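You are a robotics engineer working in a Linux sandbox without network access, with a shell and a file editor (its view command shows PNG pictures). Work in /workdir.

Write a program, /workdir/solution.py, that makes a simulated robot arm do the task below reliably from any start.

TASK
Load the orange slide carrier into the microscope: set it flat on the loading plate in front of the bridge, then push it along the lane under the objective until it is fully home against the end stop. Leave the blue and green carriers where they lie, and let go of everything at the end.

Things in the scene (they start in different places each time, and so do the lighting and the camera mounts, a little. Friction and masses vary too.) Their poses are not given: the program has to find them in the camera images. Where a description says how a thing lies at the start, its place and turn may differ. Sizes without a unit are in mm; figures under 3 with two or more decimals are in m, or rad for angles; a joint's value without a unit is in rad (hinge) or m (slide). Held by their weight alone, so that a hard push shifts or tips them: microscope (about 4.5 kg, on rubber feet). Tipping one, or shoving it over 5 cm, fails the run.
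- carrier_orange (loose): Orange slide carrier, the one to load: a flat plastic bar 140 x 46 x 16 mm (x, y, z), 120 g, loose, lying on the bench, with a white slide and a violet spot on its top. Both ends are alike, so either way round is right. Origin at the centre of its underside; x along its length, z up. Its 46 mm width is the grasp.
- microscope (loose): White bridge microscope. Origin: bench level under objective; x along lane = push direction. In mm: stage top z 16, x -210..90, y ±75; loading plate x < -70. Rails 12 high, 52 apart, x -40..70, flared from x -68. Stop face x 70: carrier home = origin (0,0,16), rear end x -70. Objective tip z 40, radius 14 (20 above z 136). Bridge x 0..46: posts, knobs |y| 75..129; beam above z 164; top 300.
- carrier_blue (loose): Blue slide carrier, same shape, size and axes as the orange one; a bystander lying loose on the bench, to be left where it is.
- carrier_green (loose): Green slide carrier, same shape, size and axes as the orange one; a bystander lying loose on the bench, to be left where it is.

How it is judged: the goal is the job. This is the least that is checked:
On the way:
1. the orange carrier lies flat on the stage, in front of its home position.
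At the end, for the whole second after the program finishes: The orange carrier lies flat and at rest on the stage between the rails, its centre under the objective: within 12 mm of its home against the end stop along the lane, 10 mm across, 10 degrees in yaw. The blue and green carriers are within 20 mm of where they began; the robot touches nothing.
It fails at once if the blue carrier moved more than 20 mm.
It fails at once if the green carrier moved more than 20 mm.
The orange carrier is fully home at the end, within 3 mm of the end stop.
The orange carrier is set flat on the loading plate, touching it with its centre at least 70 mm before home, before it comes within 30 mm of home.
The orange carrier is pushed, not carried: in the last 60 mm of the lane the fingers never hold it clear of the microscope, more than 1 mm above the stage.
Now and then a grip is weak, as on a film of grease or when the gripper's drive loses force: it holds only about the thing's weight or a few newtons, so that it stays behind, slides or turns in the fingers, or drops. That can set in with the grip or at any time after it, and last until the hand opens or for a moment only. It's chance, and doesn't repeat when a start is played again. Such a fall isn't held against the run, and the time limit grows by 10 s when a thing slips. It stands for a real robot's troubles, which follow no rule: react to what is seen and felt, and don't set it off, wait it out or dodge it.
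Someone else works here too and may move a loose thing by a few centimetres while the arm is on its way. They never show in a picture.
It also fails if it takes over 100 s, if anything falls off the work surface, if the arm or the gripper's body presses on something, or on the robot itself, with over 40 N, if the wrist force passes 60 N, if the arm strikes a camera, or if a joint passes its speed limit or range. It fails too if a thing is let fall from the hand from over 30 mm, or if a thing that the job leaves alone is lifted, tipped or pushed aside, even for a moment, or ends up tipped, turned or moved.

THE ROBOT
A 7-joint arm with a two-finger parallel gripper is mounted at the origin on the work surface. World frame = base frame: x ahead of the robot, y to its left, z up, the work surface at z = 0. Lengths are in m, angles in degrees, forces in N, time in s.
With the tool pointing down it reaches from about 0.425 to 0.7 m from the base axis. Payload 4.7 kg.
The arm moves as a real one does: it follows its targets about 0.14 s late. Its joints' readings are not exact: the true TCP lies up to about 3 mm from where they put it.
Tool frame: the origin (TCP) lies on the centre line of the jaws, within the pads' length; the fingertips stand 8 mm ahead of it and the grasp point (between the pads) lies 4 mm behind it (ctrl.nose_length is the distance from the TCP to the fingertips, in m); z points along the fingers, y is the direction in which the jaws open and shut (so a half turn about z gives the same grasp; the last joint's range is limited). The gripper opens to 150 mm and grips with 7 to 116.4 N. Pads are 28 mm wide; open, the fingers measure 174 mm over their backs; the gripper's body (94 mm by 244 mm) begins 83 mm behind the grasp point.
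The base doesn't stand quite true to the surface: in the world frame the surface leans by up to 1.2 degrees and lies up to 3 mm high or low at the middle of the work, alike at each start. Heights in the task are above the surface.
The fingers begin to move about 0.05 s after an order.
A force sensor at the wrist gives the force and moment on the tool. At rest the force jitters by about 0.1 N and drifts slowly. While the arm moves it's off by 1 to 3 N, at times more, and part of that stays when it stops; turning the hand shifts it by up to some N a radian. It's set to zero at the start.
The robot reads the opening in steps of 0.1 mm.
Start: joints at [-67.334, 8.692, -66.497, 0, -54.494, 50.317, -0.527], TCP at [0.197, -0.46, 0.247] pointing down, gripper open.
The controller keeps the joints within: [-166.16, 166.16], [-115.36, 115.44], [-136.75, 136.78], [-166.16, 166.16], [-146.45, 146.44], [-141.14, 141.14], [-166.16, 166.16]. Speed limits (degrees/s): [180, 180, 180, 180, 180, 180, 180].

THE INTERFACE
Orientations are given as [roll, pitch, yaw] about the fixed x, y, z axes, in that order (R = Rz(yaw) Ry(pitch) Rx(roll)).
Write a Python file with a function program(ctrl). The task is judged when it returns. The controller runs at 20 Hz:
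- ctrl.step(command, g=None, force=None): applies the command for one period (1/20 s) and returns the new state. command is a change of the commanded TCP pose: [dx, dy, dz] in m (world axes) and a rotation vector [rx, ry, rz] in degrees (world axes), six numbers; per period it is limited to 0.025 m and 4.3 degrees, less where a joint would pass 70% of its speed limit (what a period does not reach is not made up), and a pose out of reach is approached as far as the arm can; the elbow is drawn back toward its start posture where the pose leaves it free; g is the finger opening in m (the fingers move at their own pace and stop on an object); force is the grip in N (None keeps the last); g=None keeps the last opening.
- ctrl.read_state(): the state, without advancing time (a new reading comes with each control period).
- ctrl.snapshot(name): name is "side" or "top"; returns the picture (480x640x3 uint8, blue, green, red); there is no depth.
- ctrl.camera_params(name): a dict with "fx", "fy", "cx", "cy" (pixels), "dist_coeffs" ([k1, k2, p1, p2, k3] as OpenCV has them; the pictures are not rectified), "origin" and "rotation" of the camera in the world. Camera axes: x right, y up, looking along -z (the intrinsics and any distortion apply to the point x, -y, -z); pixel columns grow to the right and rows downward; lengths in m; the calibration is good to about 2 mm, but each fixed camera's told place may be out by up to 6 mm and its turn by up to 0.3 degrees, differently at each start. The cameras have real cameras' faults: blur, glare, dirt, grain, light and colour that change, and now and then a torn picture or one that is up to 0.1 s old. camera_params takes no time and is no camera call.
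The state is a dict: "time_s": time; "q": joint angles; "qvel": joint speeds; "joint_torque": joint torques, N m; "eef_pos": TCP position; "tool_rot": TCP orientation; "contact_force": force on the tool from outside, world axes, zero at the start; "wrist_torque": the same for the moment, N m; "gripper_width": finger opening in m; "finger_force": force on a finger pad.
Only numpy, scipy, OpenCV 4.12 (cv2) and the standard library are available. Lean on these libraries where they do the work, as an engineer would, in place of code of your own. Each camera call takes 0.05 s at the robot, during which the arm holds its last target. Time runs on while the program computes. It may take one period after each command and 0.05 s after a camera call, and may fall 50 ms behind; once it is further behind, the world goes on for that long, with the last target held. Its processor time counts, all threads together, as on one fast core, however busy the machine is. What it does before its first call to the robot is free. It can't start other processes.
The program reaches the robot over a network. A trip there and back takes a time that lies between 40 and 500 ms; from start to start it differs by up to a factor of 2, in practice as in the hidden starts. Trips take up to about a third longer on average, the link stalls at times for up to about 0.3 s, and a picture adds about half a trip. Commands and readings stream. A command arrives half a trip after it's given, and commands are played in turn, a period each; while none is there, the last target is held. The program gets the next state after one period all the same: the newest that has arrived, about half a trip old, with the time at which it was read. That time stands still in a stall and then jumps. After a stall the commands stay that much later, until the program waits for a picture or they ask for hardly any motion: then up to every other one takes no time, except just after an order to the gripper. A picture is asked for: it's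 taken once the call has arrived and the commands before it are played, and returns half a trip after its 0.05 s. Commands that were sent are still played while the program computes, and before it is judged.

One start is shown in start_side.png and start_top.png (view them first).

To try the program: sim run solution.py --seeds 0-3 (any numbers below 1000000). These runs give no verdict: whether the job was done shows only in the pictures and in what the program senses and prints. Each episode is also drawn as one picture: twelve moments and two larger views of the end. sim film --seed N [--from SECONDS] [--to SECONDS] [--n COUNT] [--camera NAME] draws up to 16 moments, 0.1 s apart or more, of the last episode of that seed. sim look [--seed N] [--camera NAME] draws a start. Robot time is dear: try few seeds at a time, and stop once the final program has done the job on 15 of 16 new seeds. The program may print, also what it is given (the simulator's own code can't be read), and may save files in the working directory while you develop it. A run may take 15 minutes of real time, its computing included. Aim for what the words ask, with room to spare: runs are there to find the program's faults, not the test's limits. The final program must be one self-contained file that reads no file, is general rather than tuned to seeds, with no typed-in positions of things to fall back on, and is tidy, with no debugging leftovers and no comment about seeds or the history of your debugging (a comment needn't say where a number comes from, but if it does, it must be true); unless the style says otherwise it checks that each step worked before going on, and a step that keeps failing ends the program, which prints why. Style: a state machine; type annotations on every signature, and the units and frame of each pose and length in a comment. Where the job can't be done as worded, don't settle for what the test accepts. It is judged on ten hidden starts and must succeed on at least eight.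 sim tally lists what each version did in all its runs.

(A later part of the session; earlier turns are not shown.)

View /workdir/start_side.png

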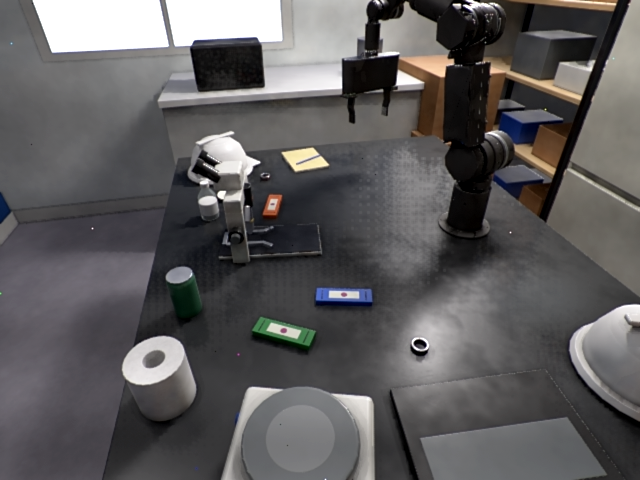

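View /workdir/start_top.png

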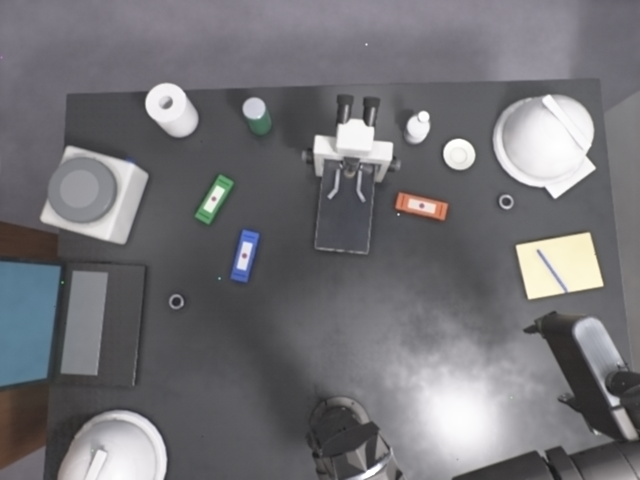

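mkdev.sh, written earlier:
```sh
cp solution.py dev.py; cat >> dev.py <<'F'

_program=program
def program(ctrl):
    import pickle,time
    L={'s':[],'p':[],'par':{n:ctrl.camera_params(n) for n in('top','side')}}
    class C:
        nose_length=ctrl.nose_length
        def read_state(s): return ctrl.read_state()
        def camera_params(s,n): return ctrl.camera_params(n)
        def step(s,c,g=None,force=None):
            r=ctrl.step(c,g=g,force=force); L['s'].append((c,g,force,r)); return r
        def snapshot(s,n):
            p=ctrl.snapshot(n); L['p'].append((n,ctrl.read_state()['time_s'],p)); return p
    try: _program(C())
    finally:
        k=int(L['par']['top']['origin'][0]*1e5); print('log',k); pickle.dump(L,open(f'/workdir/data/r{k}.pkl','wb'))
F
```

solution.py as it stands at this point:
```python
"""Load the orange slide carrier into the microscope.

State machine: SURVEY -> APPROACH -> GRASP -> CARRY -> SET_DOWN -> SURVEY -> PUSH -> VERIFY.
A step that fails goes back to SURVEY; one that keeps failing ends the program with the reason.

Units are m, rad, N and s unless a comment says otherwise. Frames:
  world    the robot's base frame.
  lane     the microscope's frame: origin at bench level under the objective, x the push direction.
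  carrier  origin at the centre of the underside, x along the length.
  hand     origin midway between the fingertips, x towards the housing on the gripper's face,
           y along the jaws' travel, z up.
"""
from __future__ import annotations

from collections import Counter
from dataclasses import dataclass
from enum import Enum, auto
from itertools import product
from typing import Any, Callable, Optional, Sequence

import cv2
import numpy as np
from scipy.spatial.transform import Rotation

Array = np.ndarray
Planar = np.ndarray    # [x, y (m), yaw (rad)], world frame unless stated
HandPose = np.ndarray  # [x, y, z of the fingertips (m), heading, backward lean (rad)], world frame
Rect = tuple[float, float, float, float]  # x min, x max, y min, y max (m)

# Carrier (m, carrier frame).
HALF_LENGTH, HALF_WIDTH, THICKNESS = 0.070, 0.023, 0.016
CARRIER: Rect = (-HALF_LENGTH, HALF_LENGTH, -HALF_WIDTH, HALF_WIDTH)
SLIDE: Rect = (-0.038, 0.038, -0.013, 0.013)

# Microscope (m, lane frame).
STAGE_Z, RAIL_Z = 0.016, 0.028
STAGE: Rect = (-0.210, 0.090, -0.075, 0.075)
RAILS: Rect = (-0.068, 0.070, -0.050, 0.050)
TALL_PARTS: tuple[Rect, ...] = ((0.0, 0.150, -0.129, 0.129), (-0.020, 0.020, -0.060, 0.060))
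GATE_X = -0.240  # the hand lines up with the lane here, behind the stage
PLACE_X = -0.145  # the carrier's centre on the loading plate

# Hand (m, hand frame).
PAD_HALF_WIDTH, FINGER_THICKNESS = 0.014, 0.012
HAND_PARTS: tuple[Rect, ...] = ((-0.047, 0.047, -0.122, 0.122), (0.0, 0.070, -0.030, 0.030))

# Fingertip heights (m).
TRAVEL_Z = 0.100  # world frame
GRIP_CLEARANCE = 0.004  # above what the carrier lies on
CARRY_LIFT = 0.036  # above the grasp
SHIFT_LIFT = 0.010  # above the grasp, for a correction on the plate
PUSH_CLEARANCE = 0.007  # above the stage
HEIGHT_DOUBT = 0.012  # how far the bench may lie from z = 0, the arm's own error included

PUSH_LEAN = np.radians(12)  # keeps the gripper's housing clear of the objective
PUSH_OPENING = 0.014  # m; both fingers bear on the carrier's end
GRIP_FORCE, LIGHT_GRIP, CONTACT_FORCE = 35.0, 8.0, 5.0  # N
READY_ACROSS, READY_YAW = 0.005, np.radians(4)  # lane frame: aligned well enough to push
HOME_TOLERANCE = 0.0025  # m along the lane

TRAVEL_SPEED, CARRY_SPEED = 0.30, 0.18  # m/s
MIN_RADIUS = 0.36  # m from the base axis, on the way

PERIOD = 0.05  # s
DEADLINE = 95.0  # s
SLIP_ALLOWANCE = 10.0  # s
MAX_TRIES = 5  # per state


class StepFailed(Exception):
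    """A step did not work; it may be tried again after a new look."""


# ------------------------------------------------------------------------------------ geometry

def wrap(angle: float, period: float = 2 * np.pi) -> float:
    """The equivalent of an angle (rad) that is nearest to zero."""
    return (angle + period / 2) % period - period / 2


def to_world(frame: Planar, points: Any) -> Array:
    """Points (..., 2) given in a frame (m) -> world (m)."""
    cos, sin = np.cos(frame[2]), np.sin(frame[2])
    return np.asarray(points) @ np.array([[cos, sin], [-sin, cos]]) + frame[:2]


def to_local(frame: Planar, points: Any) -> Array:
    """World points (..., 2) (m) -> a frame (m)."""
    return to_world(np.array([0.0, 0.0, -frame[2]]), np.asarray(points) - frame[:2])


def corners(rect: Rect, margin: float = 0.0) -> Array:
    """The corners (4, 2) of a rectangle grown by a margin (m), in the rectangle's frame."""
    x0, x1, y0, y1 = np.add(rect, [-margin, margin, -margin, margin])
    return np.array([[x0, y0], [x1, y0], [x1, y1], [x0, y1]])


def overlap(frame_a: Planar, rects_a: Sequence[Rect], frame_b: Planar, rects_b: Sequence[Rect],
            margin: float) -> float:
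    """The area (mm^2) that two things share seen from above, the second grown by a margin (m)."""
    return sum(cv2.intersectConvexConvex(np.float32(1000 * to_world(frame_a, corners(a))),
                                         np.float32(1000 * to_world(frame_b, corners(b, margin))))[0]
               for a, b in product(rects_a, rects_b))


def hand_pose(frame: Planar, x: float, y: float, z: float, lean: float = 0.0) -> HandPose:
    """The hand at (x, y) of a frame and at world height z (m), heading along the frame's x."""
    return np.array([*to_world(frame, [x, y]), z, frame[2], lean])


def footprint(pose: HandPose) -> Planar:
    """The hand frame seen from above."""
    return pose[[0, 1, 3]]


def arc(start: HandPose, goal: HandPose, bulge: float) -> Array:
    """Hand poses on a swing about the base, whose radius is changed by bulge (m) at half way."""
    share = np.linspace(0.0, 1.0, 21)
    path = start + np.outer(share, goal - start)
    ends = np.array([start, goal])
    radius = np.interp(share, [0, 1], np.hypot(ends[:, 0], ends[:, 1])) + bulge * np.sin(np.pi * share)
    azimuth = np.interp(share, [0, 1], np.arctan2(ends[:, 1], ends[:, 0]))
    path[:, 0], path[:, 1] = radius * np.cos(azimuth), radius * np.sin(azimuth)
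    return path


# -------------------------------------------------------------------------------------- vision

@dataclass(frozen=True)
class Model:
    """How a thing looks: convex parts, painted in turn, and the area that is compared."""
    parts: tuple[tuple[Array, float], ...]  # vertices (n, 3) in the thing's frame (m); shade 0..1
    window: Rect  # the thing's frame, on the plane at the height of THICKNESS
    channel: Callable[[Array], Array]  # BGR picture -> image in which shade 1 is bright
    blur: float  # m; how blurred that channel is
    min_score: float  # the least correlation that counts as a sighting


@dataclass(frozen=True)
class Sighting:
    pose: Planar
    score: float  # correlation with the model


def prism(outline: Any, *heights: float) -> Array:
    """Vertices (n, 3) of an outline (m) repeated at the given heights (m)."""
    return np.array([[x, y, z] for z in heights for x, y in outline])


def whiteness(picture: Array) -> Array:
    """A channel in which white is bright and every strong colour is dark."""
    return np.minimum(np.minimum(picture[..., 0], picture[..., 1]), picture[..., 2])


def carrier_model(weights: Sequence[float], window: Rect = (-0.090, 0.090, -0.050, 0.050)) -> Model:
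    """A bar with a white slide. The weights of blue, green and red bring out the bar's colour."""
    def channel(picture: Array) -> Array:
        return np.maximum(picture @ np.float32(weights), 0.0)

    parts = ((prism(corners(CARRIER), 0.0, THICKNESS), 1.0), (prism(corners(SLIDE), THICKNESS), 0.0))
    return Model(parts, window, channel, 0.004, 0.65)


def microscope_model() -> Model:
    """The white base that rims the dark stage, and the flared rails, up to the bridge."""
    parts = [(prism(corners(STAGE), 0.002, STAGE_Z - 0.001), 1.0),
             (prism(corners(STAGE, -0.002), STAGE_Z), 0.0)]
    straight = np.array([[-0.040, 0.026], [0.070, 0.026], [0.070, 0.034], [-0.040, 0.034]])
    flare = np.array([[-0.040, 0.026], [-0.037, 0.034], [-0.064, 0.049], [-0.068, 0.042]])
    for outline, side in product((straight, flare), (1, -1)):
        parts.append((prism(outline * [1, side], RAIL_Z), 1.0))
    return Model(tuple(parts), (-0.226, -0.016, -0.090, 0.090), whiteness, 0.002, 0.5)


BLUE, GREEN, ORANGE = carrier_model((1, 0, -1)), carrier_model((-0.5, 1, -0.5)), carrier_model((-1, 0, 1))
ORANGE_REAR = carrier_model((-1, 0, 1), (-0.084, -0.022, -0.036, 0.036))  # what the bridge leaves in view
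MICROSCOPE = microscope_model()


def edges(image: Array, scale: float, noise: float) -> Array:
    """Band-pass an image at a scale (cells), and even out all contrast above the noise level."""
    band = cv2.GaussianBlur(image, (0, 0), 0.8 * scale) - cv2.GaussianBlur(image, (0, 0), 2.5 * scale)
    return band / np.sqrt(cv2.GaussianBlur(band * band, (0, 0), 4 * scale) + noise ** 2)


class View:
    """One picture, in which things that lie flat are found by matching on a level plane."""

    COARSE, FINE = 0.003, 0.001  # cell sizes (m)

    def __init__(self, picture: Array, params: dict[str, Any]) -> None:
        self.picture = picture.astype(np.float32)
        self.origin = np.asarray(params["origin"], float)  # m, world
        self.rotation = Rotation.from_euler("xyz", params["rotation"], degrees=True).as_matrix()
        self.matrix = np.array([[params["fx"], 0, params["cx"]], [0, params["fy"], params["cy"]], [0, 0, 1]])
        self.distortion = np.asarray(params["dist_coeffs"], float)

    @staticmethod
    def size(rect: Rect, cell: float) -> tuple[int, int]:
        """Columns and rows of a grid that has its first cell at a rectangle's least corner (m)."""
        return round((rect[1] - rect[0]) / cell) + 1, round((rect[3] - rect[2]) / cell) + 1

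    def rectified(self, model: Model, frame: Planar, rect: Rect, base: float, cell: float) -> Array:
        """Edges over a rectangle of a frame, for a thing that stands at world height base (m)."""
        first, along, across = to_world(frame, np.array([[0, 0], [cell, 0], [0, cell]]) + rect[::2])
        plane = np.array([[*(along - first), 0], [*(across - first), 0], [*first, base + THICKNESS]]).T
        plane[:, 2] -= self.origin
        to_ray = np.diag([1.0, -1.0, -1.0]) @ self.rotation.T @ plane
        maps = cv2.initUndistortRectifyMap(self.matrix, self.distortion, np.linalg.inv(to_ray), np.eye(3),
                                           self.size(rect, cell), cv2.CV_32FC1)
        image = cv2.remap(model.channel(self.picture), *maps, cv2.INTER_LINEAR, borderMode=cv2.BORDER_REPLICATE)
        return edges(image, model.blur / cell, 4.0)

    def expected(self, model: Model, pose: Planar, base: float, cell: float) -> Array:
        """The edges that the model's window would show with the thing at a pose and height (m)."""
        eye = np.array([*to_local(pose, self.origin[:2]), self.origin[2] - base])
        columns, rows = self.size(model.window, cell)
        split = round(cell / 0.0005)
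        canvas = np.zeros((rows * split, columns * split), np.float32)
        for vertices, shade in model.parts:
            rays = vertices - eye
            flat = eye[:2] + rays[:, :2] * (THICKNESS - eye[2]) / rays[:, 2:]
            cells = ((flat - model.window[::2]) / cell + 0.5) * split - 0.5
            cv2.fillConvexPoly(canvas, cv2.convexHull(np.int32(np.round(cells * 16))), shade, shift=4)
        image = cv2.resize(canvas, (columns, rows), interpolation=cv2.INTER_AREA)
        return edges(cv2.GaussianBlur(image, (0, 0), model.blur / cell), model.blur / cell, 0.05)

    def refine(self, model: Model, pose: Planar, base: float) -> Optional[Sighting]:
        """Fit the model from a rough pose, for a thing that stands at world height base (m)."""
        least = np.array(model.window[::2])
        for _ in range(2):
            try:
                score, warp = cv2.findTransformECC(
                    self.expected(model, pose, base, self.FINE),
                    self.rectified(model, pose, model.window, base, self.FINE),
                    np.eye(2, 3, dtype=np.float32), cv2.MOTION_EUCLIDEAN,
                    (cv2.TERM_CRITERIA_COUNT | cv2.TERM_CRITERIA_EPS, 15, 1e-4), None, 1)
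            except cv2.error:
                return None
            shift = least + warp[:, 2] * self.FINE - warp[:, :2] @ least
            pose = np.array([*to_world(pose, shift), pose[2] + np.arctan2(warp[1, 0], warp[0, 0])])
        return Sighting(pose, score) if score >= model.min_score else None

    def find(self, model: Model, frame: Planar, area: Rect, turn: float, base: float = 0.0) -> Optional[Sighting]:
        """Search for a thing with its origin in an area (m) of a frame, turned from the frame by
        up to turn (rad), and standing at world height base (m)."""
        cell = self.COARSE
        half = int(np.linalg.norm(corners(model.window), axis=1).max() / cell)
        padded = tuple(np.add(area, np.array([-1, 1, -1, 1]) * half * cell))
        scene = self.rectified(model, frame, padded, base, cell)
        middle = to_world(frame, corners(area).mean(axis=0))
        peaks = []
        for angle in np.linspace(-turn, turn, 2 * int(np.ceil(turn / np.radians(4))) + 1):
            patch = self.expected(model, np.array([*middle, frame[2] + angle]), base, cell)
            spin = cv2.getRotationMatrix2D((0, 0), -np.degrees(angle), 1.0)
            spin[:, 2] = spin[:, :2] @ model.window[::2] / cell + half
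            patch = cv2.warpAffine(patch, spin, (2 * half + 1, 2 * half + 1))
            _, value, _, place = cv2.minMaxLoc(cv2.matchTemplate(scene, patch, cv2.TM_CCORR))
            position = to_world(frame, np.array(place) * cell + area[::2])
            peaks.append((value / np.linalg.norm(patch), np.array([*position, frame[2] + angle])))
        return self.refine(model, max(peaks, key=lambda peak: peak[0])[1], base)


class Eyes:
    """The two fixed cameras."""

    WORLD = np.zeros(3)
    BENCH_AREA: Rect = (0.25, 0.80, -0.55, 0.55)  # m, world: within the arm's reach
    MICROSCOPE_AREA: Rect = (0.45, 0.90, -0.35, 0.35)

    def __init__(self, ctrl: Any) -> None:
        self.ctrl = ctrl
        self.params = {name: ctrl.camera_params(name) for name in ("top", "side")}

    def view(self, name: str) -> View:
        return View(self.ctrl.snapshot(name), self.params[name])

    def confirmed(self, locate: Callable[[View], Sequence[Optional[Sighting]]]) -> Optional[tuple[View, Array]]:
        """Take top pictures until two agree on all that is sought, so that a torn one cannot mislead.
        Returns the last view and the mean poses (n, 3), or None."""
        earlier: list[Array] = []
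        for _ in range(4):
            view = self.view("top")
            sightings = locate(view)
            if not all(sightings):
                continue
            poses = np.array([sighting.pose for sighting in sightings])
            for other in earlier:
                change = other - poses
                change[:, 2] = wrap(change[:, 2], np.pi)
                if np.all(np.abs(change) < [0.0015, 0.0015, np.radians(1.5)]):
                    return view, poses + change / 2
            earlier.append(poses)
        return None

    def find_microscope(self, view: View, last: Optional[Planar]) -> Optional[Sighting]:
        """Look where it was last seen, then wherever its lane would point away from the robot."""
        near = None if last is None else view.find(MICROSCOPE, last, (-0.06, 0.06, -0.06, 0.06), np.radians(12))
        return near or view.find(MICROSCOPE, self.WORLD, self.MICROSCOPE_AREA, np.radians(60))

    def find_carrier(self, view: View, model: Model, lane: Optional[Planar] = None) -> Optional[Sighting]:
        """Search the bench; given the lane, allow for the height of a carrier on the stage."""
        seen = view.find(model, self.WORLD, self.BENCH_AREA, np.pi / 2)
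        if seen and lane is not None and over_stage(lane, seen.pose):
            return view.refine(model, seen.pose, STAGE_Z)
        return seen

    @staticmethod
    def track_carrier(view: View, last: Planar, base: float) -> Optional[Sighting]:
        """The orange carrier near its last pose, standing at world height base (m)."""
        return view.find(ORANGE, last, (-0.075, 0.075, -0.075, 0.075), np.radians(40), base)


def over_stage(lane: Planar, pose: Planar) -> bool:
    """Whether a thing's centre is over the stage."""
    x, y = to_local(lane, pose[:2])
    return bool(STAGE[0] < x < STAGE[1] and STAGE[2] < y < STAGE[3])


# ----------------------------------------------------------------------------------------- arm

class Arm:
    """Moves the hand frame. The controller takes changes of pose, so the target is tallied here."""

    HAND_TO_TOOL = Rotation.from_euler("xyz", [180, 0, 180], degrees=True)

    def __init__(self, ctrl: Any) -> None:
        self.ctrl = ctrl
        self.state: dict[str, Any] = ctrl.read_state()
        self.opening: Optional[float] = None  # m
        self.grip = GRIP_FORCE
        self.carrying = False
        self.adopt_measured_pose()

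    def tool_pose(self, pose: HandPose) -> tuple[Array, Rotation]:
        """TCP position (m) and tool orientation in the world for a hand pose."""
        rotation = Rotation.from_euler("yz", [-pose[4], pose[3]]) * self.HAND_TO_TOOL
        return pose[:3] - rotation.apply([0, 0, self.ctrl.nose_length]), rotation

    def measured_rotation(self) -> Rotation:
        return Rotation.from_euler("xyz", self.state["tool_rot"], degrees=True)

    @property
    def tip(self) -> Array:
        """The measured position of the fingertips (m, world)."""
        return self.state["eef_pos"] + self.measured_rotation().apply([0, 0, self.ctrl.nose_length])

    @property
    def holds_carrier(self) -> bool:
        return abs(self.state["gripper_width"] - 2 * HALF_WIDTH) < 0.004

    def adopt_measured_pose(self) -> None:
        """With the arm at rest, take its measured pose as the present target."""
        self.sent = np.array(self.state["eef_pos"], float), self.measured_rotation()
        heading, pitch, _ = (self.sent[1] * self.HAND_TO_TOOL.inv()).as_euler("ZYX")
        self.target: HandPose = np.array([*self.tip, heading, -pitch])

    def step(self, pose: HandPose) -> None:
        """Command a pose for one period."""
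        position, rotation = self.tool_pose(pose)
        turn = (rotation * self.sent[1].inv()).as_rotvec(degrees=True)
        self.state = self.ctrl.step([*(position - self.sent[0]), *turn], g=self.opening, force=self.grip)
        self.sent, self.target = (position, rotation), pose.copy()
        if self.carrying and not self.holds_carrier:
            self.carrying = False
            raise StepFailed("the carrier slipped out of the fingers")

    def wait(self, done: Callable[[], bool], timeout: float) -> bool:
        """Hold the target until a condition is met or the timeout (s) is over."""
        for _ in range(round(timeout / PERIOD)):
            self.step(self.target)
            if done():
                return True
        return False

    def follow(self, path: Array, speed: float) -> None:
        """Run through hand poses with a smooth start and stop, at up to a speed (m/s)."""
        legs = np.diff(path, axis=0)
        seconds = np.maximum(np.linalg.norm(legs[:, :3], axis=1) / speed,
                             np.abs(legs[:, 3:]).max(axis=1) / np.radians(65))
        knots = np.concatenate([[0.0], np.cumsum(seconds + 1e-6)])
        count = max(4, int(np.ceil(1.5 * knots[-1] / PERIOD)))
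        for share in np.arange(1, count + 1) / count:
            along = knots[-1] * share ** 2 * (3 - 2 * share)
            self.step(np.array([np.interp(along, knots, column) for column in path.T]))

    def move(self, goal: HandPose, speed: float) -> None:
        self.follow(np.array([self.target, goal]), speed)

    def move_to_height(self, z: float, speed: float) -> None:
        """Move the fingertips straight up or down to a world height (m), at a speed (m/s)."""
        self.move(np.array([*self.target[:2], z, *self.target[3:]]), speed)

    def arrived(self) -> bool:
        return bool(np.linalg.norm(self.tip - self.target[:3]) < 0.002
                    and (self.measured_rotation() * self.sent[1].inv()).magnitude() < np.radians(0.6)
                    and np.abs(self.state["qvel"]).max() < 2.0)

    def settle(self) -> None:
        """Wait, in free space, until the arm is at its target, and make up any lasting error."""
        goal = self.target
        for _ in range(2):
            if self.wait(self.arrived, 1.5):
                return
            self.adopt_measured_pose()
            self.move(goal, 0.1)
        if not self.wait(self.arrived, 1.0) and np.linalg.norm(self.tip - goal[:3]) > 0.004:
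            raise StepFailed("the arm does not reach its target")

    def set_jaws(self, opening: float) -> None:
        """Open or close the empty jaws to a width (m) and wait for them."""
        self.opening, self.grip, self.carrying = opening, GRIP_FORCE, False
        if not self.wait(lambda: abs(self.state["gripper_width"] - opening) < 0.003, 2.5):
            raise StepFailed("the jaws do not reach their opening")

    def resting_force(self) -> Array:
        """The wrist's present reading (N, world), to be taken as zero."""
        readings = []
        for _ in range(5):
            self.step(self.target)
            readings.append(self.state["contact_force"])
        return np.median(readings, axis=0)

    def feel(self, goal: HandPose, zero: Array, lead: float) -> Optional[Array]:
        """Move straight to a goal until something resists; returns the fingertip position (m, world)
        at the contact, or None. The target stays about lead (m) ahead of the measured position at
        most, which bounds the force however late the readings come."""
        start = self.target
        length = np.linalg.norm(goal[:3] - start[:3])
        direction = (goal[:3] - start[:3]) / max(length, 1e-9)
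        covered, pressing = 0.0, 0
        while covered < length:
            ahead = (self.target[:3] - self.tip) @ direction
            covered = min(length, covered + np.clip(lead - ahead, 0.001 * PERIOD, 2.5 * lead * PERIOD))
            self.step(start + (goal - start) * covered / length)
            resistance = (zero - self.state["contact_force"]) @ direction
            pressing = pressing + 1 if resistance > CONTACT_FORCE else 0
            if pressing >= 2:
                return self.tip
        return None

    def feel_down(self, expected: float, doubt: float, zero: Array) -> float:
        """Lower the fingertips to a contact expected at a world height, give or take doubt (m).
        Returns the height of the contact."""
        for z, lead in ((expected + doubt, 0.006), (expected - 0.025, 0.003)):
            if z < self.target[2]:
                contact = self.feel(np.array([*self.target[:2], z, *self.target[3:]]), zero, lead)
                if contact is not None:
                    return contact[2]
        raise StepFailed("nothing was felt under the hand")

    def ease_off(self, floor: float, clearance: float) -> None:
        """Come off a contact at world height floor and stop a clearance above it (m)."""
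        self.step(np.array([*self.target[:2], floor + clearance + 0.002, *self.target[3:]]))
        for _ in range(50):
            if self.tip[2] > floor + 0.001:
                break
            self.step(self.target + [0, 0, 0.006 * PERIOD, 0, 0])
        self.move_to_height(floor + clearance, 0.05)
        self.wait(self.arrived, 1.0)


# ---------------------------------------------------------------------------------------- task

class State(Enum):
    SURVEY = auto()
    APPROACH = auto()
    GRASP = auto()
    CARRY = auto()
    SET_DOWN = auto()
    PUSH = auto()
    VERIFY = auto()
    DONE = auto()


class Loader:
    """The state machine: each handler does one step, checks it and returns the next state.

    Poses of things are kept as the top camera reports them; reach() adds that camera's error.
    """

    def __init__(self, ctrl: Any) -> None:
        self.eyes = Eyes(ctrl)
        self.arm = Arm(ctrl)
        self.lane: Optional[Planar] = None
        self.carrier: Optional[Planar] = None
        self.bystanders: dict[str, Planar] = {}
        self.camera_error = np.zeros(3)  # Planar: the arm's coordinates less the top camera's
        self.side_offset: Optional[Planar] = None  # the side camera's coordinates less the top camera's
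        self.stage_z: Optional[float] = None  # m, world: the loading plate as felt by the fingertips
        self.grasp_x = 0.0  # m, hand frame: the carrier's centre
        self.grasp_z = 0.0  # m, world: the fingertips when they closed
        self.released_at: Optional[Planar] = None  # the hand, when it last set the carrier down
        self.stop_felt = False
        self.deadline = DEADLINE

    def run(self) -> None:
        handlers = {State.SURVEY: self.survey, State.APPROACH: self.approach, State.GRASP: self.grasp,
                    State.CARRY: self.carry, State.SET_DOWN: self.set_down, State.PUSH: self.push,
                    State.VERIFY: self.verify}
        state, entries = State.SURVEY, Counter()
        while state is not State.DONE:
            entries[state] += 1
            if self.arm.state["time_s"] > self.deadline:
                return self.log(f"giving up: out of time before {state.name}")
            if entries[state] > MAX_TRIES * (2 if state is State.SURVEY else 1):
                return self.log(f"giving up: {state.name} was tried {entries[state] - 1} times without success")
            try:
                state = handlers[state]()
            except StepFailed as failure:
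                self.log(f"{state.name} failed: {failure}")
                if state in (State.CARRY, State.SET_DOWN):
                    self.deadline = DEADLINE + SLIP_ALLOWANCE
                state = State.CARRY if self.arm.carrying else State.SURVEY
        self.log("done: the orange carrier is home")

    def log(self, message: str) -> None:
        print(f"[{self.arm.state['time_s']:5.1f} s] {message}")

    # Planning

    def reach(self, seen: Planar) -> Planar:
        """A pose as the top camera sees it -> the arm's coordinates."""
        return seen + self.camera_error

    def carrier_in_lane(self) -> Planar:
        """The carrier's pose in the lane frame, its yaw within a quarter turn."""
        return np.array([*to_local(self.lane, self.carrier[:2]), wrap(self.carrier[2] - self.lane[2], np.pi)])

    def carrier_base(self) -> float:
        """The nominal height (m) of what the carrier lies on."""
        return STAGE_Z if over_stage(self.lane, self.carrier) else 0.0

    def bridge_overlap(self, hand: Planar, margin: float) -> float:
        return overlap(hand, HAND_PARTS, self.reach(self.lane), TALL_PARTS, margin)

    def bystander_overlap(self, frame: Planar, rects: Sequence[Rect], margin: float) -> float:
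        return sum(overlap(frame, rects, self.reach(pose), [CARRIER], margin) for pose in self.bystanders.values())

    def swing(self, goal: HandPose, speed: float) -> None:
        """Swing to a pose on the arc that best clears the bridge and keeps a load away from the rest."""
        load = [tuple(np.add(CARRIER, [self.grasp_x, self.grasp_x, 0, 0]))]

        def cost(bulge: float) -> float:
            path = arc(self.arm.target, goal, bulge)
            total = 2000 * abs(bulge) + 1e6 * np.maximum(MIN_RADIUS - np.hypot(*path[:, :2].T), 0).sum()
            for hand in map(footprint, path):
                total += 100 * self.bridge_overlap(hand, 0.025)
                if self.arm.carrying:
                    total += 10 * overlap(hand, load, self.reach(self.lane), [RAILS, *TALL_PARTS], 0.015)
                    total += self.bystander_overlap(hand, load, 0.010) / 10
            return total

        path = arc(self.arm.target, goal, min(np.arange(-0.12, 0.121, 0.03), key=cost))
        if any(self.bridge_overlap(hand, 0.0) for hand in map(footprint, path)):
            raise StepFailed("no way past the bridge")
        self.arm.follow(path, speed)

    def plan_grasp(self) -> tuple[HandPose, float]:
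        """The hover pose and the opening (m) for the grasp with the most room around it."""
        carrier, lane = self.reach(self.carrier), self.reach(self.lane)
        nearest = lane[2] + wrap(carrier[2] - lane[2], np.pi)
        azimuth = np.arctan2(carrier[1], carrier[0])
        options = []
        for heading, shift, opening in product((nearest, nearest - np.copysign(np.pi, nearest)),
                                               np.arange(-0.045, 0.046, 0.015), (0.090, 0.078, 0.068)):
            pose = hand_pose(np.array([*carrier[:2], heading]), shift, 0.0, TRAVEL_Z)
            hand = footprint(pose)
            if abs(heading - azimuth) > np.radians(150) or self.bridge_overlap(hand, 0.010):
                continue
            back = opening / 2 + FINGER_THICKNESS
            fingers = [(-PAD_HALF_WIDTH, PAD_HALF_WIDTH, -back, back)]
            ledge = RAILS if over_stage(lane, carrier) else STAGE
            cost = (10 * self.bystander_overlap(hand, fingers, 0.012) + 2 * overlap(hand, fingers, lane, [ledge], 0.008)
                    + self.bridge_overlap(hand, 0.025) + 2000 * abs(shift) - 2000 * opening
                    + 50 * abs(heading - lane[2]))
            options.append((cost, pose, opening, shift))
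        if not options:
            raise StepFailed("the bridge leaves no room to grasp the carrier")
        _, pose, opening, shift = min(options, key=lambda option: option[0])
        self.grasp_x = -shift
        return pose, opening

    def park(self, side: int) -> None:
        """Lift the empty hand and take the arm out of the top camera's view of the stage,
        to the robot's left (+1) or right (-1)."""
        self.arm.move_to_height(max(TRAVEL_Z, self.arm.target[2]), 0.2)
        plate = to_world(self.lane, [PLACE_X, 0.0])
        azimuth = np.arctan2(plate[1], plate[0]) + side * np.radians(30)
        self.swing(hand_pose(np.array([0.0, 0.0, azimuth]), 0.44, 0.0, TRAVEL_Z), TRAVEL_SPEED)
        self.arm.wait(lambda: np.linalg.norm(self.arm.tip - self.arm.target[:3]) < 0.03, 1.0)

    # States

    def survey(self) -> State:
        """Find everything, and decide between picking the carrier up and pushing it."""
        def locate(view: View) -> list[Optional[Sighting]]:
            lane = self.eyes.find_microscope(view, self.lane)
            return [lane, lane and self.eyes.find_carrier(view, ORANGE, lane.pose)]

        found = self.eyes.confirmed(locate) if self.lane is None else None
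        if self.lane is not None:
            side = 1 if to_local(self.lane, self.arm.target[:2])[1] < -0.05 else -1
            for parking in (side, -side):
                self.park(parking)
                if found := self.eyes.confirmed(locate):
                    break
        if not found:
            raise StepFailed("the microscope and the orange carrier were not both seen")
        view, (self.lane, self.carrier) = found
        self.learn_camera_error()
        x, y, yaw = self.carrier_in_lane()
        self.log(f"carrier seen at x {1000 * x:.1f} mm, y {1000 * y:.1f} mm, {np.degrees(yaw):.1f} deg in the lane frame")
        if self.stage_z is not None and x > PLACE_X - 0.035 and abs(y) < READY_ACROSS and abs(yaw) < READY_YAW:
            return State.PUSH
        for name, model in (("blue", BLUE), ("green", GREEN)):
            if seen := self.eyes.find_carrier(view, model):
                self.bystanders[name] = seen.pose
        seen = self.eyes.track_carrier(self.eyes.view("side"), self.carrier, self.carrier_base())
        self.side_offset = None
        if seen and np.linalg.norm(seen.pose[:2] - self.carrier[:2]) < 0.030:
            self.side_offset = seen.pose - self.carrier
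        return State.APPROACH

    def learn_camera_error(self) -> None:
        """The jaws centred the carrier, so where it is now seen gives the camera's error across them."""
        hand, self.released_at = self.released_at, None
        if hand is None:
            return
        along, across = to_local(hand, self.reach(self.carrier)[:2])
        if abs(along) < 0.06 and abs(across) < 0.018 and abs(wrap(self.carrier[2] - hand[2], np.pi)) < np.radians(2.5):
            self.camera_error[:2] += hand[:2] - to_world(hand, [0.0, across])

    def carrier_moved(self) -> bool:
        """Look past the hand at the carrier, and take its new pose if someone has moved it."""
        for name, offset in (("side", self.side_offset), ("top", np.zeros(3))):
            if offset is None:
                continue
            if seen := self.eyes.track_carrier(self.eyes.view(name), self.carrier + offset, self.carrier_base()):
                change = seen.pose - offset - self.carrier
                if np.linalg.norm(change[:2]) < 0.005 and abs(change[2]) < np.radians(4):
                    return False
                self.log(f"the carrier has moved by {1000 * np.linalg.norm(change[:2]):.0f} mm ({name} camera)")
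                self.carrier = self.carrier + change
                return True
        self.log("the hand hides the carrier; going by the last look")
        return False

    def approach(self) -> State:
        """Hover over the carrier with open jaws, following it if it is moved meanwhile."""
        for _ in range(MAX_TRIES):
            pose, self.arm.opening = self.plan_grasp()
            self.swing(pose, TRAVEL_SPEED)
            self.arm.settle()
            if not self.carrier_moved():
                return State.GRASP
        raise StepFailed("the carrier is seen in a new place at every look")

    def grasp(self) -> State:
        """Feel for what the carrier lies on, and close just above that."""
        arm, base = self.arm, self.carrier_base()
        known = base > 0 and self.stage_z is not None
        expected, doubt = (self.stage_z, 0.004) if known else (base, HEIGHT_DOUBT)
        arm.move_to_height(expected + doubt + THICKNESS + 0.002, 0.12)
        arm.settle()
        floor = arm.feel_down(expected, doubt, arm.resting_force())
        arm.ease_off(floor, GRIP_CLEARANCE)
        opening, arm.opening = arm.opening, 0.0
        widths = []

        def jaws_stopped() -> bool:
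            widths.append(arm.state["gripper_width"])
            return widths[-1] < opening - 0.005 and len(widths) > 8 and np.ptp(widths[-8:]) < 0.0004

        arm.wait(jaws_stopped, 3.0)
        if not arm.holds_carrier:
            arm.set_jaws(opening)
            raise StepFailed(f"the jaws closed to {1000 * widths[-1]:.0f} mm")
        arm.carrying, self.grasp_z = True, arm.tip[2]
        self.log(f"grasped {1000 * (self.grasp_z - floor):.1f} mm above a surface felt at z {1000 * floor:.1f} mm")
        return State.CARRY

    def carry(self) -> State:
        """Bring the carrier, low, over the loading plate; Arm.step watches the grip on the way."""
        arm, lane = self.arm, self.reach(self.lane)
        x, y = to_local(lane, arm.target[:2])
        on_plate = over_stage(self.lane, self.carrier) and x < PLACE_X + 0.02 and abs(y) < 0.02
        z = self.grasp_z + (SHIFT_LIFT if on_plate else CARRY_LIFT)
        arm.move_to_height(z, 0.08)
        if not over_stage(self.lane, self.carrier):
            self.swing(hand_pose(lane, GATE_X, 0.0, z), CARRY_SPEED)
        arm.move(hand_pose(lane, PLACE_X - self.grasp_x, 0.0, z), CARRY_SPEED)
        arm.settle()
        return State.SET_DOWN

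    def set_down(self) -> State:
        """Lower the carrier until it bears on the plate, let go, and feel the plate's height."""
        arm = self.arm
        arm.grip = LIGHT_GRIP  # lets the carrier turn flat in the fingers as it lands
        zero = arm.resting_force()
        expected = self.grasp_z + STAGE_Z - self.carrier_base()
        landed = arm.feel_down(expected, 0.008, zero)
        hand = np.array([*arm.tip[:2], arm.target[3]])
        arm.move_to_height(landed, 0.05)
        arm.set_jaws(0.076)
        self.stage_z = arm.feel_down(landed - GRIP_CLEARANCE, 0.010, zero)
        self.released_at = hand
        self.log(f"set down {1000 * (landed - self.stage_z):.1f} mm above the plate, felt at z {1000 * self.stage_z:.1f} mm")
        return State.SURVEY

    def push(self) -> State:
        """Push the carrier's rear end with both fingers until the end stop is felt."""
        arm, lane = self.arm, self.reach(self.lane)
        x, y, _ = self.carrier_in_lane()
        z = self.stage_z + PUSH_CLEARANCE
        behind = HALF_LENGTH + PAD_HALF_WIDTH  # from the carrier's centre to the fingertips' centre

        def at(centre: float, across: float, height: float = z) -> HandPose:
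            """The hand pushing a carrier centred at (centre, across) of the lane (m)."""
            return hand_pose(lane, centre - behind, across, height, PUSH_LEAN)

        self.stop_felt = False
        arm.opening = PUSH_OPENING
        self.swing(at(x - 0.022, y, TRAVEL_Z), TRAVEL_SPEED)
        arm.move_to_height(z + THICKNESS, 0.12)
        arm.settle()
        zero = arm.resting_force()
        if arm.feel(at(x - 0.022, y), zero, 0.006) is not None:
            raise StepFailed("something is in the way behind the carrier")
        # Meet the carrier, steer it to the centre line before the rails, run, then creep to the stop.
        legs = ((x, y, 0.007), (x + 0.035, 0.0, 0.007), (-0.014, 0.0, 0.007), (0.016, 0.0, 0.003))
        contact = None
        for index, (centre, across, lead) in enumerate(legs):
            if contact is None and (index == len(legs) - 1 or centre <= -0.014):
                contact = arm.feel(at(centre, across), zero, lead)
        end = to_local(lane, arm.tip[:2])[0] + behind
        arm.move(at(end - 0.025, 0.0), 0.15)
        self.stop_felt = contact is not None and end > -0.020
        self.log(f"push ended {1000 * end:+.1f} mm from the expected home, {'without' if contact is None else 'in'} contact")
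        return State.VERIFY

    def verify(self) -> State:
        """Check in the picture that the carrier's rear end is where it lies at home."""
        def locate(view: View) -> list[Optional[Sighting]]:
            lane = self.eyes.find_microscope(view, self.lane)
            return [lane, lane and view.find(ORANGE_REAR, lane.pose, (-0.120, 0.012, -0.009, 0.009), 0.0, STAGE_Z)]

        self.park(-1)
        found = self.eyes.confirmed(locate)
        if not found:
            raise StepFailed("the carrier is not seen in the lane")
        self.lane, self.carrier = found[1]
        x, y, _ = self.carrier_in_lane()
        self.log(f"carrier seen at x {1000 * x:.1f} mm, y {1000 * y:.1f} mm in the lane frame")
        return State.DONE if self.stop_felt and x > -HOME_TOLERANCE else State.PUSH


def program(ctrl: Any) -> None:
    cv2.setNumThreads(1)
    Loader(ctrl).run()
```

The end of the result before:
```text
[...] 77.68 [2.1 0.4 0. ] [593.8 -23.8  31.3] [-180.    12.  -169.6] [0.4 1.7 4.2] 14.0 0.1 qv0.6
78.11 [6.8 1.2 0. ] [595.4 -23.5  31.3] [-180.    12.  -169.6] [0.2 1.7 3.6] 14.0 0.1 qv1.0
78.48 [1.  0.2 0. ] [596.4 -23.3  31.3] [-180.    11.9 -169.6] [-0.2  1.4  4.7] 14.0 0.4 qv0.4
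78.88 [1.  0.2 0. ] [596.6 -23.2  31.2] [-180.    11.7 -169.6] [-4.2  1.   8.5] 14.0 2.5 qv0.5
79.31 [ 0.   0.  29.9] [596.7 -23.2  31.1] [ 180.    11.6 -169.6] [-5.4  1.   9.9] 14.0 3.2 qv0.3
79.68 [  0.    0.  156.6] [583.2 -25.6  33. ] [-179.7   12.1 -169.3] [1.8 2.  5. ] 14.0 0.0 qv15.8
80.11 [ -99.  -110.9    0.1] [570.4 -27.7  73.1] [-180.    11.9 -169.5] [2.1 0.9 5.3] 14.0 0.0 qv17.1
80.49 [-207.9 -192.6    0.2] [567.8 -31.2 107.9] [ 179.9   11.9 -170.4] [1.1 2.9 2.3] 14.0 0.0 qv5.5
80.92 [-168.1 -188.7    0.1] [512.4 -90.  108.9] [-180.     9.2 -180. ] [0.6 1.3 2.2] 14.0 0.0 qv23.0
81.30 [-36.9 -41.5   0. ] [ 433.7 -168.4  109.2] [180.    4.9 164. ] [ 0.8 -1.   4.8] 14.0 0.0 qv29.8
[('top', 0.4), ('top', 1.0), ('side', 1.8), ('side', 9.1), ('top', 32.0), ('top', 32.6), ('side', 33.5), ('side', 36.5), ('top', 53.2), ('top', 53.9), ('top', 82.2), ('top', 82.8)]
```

```bash
cd /workdir; cat > ed.py <<'E'
s=open('solution.py').read()
def rep(a,b):
    global s
    assert s.count(a)==1,(s.count(a),a); s=s.replace(a,b)
def between(a,b,new):
    global s
    i=s.index(a);j=s.index(b,i); s=s[:i]+new+s[j:]
def save(): open('solution.py','w').write(s)
E
cat > e1.py <<'E'
from ed import *
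between('def arc(','\n\n# -------------------------------------------------------------------------------------- vision','''def arc(start: HandPose, goal: HandPose, bulge: float, peak: float) -> Array:
    """Hand poses on a swing about the base; its radius differs by bulge (m) at the share peak of the way."""
    share = np.linspace(0.0, 1.0, 21)
    path = start + np.outer(share, goal - start)
    ends = np.array([start, goal])
    radii = np.hypot(ends[:, 0], ends[:, 1])
    radius = np.interp(share, [0, 1], radii) + bulge * np.sin(np.interp(share, [0, peak, 1], [0, np.pi / 2, np.pi]))
    radius = np.clip(radius, min(MIN_RADIUS, *radii), max(MAX_RADIUS, *radii))
    azimuth = np.interp(share, [0, 1], np.arctan2(ends[:, 1], ends[:, 0]))
    path[:, 0], path[:, 1] = radius * np.cos(azimuth), radius * np.sin(azimuth)
    return path
''')
rep("MIN_RADIUS = 0.36  # m from the base axis, on the way","""MIN_RADIUS, MAX_RADIUS = 0.38, 0.64  # m from the base axis, on a swing
START_TCP = (0.197, -0.460, 0.247)  # m, world: the controller's first target, tool pointing down

# How far (m) the target may run ahead of the hand while it feels its way; sets speed and force.
LOWER_LEAD, TOUCH_LEAD = 0.008, 0.004
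PUSH_LEAD, STOP_LEAD = 0.012, 0.005""")
rep("READY_ACROSS, READY_YAW = 0.005,","READY_ACROSS, READY_YAW = 0.009,")
rep('''        self.carrying = False
        self.adopt_measured_pose()
''','''        self.carrying = False
        heading = (self.measured_rotation() * self.HAND_TO_TOOL.inv()).as_euler("ZYX")[0]
        self.target: HandPose = np.array([*START_TCP[:2], START_TCP[2] - ctrl.nose_length, heading, 0.0])
        self.sent = self.tool_pose(self.target)
''')
rep("        self.target: HandPose = np.array([*self.tip, heading, -pitch])","        self.target = np.array([*self.tip, heading, -pitch])")
between('''    @property
    def holds_carrier''','    def adopt_measured_pose','')
rep("if self.carrying and not self.holds_carrier:",'if self.carrying and self.state["gripper_width"] < 0.7 * THICKNESS:')
rep("if not arm.holds_carrier:","if abs(widths[-1] - 2 * HALF_WIDTH) > 0.004:")
rep("2.5 * lead * PERIOD","2.2 * lead * PERIOD")
rep("((expected + doubt, 0.006), (expected - 0.025, 0.003))","((expected + doubt, LOWER_LEAD), (expected - 0.025, TOUCH_LEAD))")
between('''        self.step(np.array([*self.target[:2], floor + clearance + 0.002''','\n\n# ---------------------------------------------------------------------------------------- task','''        goal = np.array([*self.target[:2], floor + clearance, *self.target[3:]])
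        for _ in range(3):
            for _ in range(6):  # the joints stick under load, and a brief pull frees them
                self.step(goal + [0, 0, 0.009, 0, 0])
            self.step(goal)
            if self.wait(lambda: self.tip[2] > floor + clearance / 2, 1.2):
                self.wait(self.arrived, 1.0)
                return
        raise StepFailed("the fingertips do not come off the surface")
''')
rep('''print(f"[{self.arm.state['time_s']:5.1f} s] {message}")''','''print(f"[{self.arm.ctrl.read_state()['time_s']:5.1f} s] {message}")''')
between('        def cost(bulge: float)','        if any(self.bridge_overlap','''        def cost(path: Array) -> float:
            total = 2000 * np.linalg.norm(np.diff(path[:, :2], axis=0), axis=1).sum()
            for hand in map(footprint, path):
                total += 100 * self.bridge_overlap(hand, 0.025)
                if self.arm.carrying:
                    total += 10 * overlap(hand, load, self.reach(self.lane), [RAILS, *TALL_PARTS], 0.015)
                    total += self.bystander_overlap(hand, load, 0.010) / 10
            return total

        shapes = [(0.0, 0.5), *product((-0.16, -0.10, -0.05, 0.06, 0.12), (0.25, 0.5, 0.75))]
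        path = min((arc(self.arm.target, goal, *shape) for shape in shapes), key=cost)
''')
rep("self.bridge_overlap(hand, 0.0)","self.bridge_overlap(hand, 0.005)")
rep('''    return sum(cv2.intersectConvexConvex(np.float32(1000 * to_world(frame_a, corners(a))),
                                         np.float32(1000 * to_world(frame_b, corners(b, margin))))[0]
               for a, b in product(rects_a, rects_b))''','''    shapes_a = np.float32(1000 * to_world(frame_a, [corners(rect) for rect in rects_a]))
    shapes_b = np.float32(1000 * to_world(frame_b, [corners(rect, margin) for rect in rects_b]))
    return sum(cv2.intersectConvexConvex(a, b)[0] for a, b in product(shapes_a, shapes_b))''')
rep("x0, x1, y0, y1 = np.add(rect, [-margin, margin, -margin, margin])","x0, x1, y0, y1 = rect[0] - margin, rect[1] + margin, rect[2] - margin, rect[3] + margin")
rep('''        if self.stage_z is not None and x > PLACE_X - 0.035 and abs(y) < READY_ACROSS and abs(yaw) < READY_YAW:
            return State.PUSH
        for name, model in (("blue", BLUE), ("green", GREEN)):
            if seen := self.eyes.find_carrier(view, model):
                self.bystanders[name] = seen.pose
''','')
rep('''            self.side_offset = seen.pose - self.carrier
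''','''            self.side_offset = seen.pose - self.carrier
        if self.stage_z is not None and x > PLACE_X - 0.035 and abs(y) < READY_ACROSS and abs(yaw) < READY_YAW:
            return State.PUSH
        for name, model in (("blue", BLUE), ("green", GREEN)):
            if seen := self.eyes.find_carrier(view, model):
                self.bystanders[name] = seen.pose
''')
rep('''            self.arm.settle()
            if not self.carrier_moved():''','''            if not self.carrier_moved():''')
rep('''        if not over_stage(self.lane, self.carrier):
            self.swing(hand_pose(lane, GATE_X, 0.0, z), CARRY_SPEED)''','''        if not on_plate:
            self.swing(hand_pose(lane, GATE_X, 0.0, z), CARRY_SPEED)''')
rep("on_plate = over_stage(self.lane, self.carrier) and x < PLACE_X + 0.02 and abs(y) < 0.02","""on_plate = (over_stage(self.lane, self.carrier) and x < PLACE_X + 0.02 and abs(y) < 0.025
                    and abs(arm.target[3] - lane[2]) < np.radians(15))""")
rep('''        arm.settle()
        zero = arm.resting_force()
        if arm.feel(at(x - 0.022, y), zero, 0.006) is not None:''','''        if not in_lane and self.carrier_moved():
            raise StepFailed("the carrier is no longer where it was seen")
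        arm.settle()
        zero = arm.resting_force()
        if arm.feel(at(x - 0.022, y), zero, LOWER_LEAD) is not None:''')
rep('''        self.stop_felt = False
        arm.opening = PUSH_OPENING''','''        in_lane = x > PLACE_X + 0.050
        self.stop_felt = False
        arm.opening = PUSH_OPENING''')
between("        legs = ((x, y","        self.log(f\"push ended",'''        legs = [(centre, across, PUSH_LEAD) for centre, across in ((x, y), (x + 0.035, 0.0), (CREEP_X, 0.0))
                if centre <= CREEP_X] + [(0.022, 0.0, STOP_LEAD)]
        for centre, across, lead in legs:
            contact = arm.feel(at(centre, across), zero, lead)
            if contact is not None:
                break
        end = to_local(lane, arm.tip[:2])[0] + behind
        arm.move(at(end - 0.035, 0.0), 0.15)
        self.stop_felt = contact is not None and end > -0.025
''')
rep("PLACE_X = -0.145  # the carrier's centre on the loading plate","PLACE_X = -0.145  # the carrier's centre on the loading plate\nCREEP_X = -0.012  # the carrier's centre, from which on the end stop is expected")
save()
E
python3 e1.py && sed -i "s/^_program=program/_program=program\n_s=Loader.survey\ndef _sv(self):\n    r=_s(self); print('   lane',(self.lane*[1e3,1e3,57.3]).round(1),'car',(self.carrier*[1e3,1e3,57.3]).round(1),'side',None if self.side_offset is None else (self.side_offset*[1e3,1e3,57.3]).round(1),list(self.bystanders)); return r\nLoader.survey=_sv/" mkdev.sh && sh mkdev.sh && sim run dev.py --seeds 1,11,19,22
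```

```text
seed 1: ran (91.73 s, 1.21 s of it while the program computed)
  peaks (forces smoothed over 0.04 s; joint_speed as a share of its limit): {'wrist_N': 28.99, 'joint_speed': 0.24}
  printed:
    [  1.2 s] carrier seen at x -101.8 mm, y 310.9 mm, -13.5 deg in the lane frame
       lane [ 6.728e+02 -3.000e-01  1.030e+01] car [517.2 287.5  -3.3] side [ 7.3 -4.2  0.4] ['blue', 'green']
    [ 14.3 s] grasped 5.0 mm above a surface felt at z -4.0 mm
    [ 24.0 s] set down 5.1 mm above the plate, felt at z 16.9 mm
    [ 27.6 s] carrier seen at x -142.8 mm, y 10.5 mm, 0.6 deg in the lane frame
       lane [ 6.733e+02 -5.000e-01  1.020e+01] car [530.9 -15.6  10.9] side [  4.7 -10.1   0.8] ['blue', 'green']
    [ 36.4 s] grasped 4.5 mm above a surface felt at z 16.9 mm
    [ 38.3 s] SET_DOWN failed: the carrier slipped out of the fingers
    [ 41.8 s] carrier seen at x -146.0 mm, y 5.3 mm, -0.1 deg in the lane frame
       lane [ 6.728e+02 -5.000e-01  1.030e+01] car [528.2 -21.4  10.2] side [  5.1 -11.    0.9] ['blue', 'green']
    [ 50.9 s] push ended -102.2 mm from the expected home, in contact
    [ 54.0 s] carrier seen at x -109.0 mm, y 0.0 mm in the lane frame
    [ 60.5 s] push ended -102.4 mm from the expected home, in contact
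    [ 63.6 s] carrier seen at x -108.1 mm, y -2.4 mm in the lane frame
    [ 70.7 s] push ended -102.0 mm from the expected home, in contact
    [ 74.0 s] carrier seen at x -95.7 mm, y -5.1 mm in the lane frame
    [ 86.7 s] push ended +6.2 mm from the expected home, in contact
    [ 90.2 s] carrier seen at x -0.9 mm, y -1.8 mm in the lane frame
    [ 90.2 s] done: the orange carrier is home
    log 34048
seed 11: ran (40.52 s, 0.69 s of it while the program computed)
  peaks (forces smoothed over 0.04 s; joint_speed as a share of its limit): {'wrist_N': 22.51, 'joint_speed': 0.22}
  printed:
    [  0.9 s] carrier seen at x 11.2 mm, y -274.9 mm, 3.2 deg in the lane frame
       lane [616.8 -98.6 -10.6] car [ 577.4 -371.    -7.4] side None ['blue', 'green']
    [  3.7 s] the hand hides the carrier; going by the last look
    [  9.4 s] grasped 3.8 mm above a surface felt at z 6.0 mm
    [ 19.7 s] set down 4.1 mm above the plate, felt at z 17.9 mm
    [ 23.0 s] carrier seen at x -148.8 mm, y 0.1 mm, 1.1 deg in the lane frame
       lane [616.4 -99.1 -10.7] car [470.2 -71.4  -9.5] side [ 13.8 -12.1  -0.3] ['blue', 'green']
    [ 36.2 s] push ended +8.4 mm from the expected home, in contact
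    [ 39.1 s] carrier seen at x 4.1 mm, y 2.5 mm in the lane frame
    [ 39.1 s] done: the orange carrier is home
    log 34839
seed 19: ran (43.94 s, 0.54 s of it while the program computed)
  peaks (forces smoothed over 0.04 s; joint_speed as a share of its limit): {'wrist_N': 33.18, 'joint_speed': 0.32}
  printed:
    [  1.1 s] carrier seen at x -270.5 mm, y 120.9 mm, 53.9 deg in the lane frame
       lane [582.6 125.1  -9.8] car [336.8 290.4  44.1] side [1.9 1.5 0.6] ['blue', 'green']
    [ 13.7 s] grasped 3.8 mm above a surface felt at z -3.4 mm
    [ 21.7 s] set down 3.6 mm above the plate, felt at z 14.8 mm
    [ 25.0 s] carrier seen at x -147.0 mm, y 5.2 mm, 0.5 deg in the lane frame
       lane [582.4 125.1 -10. ] car [438.6 155.7  -9.5] side [0.9 0.6 0.6] ['blue', 'green']
    [ 39.4 s] push ended -2.7 mm from the expected home, in contact
    [ 42.5 s] carrier seen at x -0.5 mm, y 1.6 mm in the lane frame
    [ 42.5 s] done: the orange carrier is home
    log 37438
seed 22: ran (44.07 s, 0.65 s of it while the program computed)
  peaks (forces smoothed over 0.04 s; joint_speed as a share of its limit): {'wrist_N': 19.26, 'joint_speed': 0.22}
  printed:
    [  0.9 s] carrier seen at x -144.9 mm, y 421.7 mm, 86.0 deg in the lane frame
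       lane [703.8  -9.8   3.4] car [534.3 402.6  89.4] side [-0.2  6.   0.1] ['blue', 'green']
    [ 13.9 s] grasped 3.6 mm above a surface felt at z -6.0 mm
    [ 23.2 s] set down 3.7 mm above the plate, felt at z 16.6 mm
    [ 26.5 s] carrier seen at x -146.6 mm, y -0.3 mm, 0.6 deg in the lane frame
       lane [704.  -10.    3.4] car [557.7 -19.    4. ] side [-0.9  0.5  1.6] ['blue', 'green']
    [ 39.4 s] push ended +2.4 mm from the expected home, in contact
    [ 42.6 s] carrier seen at x 0.8 mm, y 0.4 mm in the lane frame
    [ 42.6 s] done: the orange carrier is home
    log 34572
seed 1 drawn, picture: /workdir/pics/film_13_1.png
seed 11 drawn, picture: /workdir/pics/film_13_11.png
seed 19 drawn, picture: /workdir/pics/film_13_19.png
seed 22 drawn, picture: /workdir/pics/film_13_22.png
4 run
```

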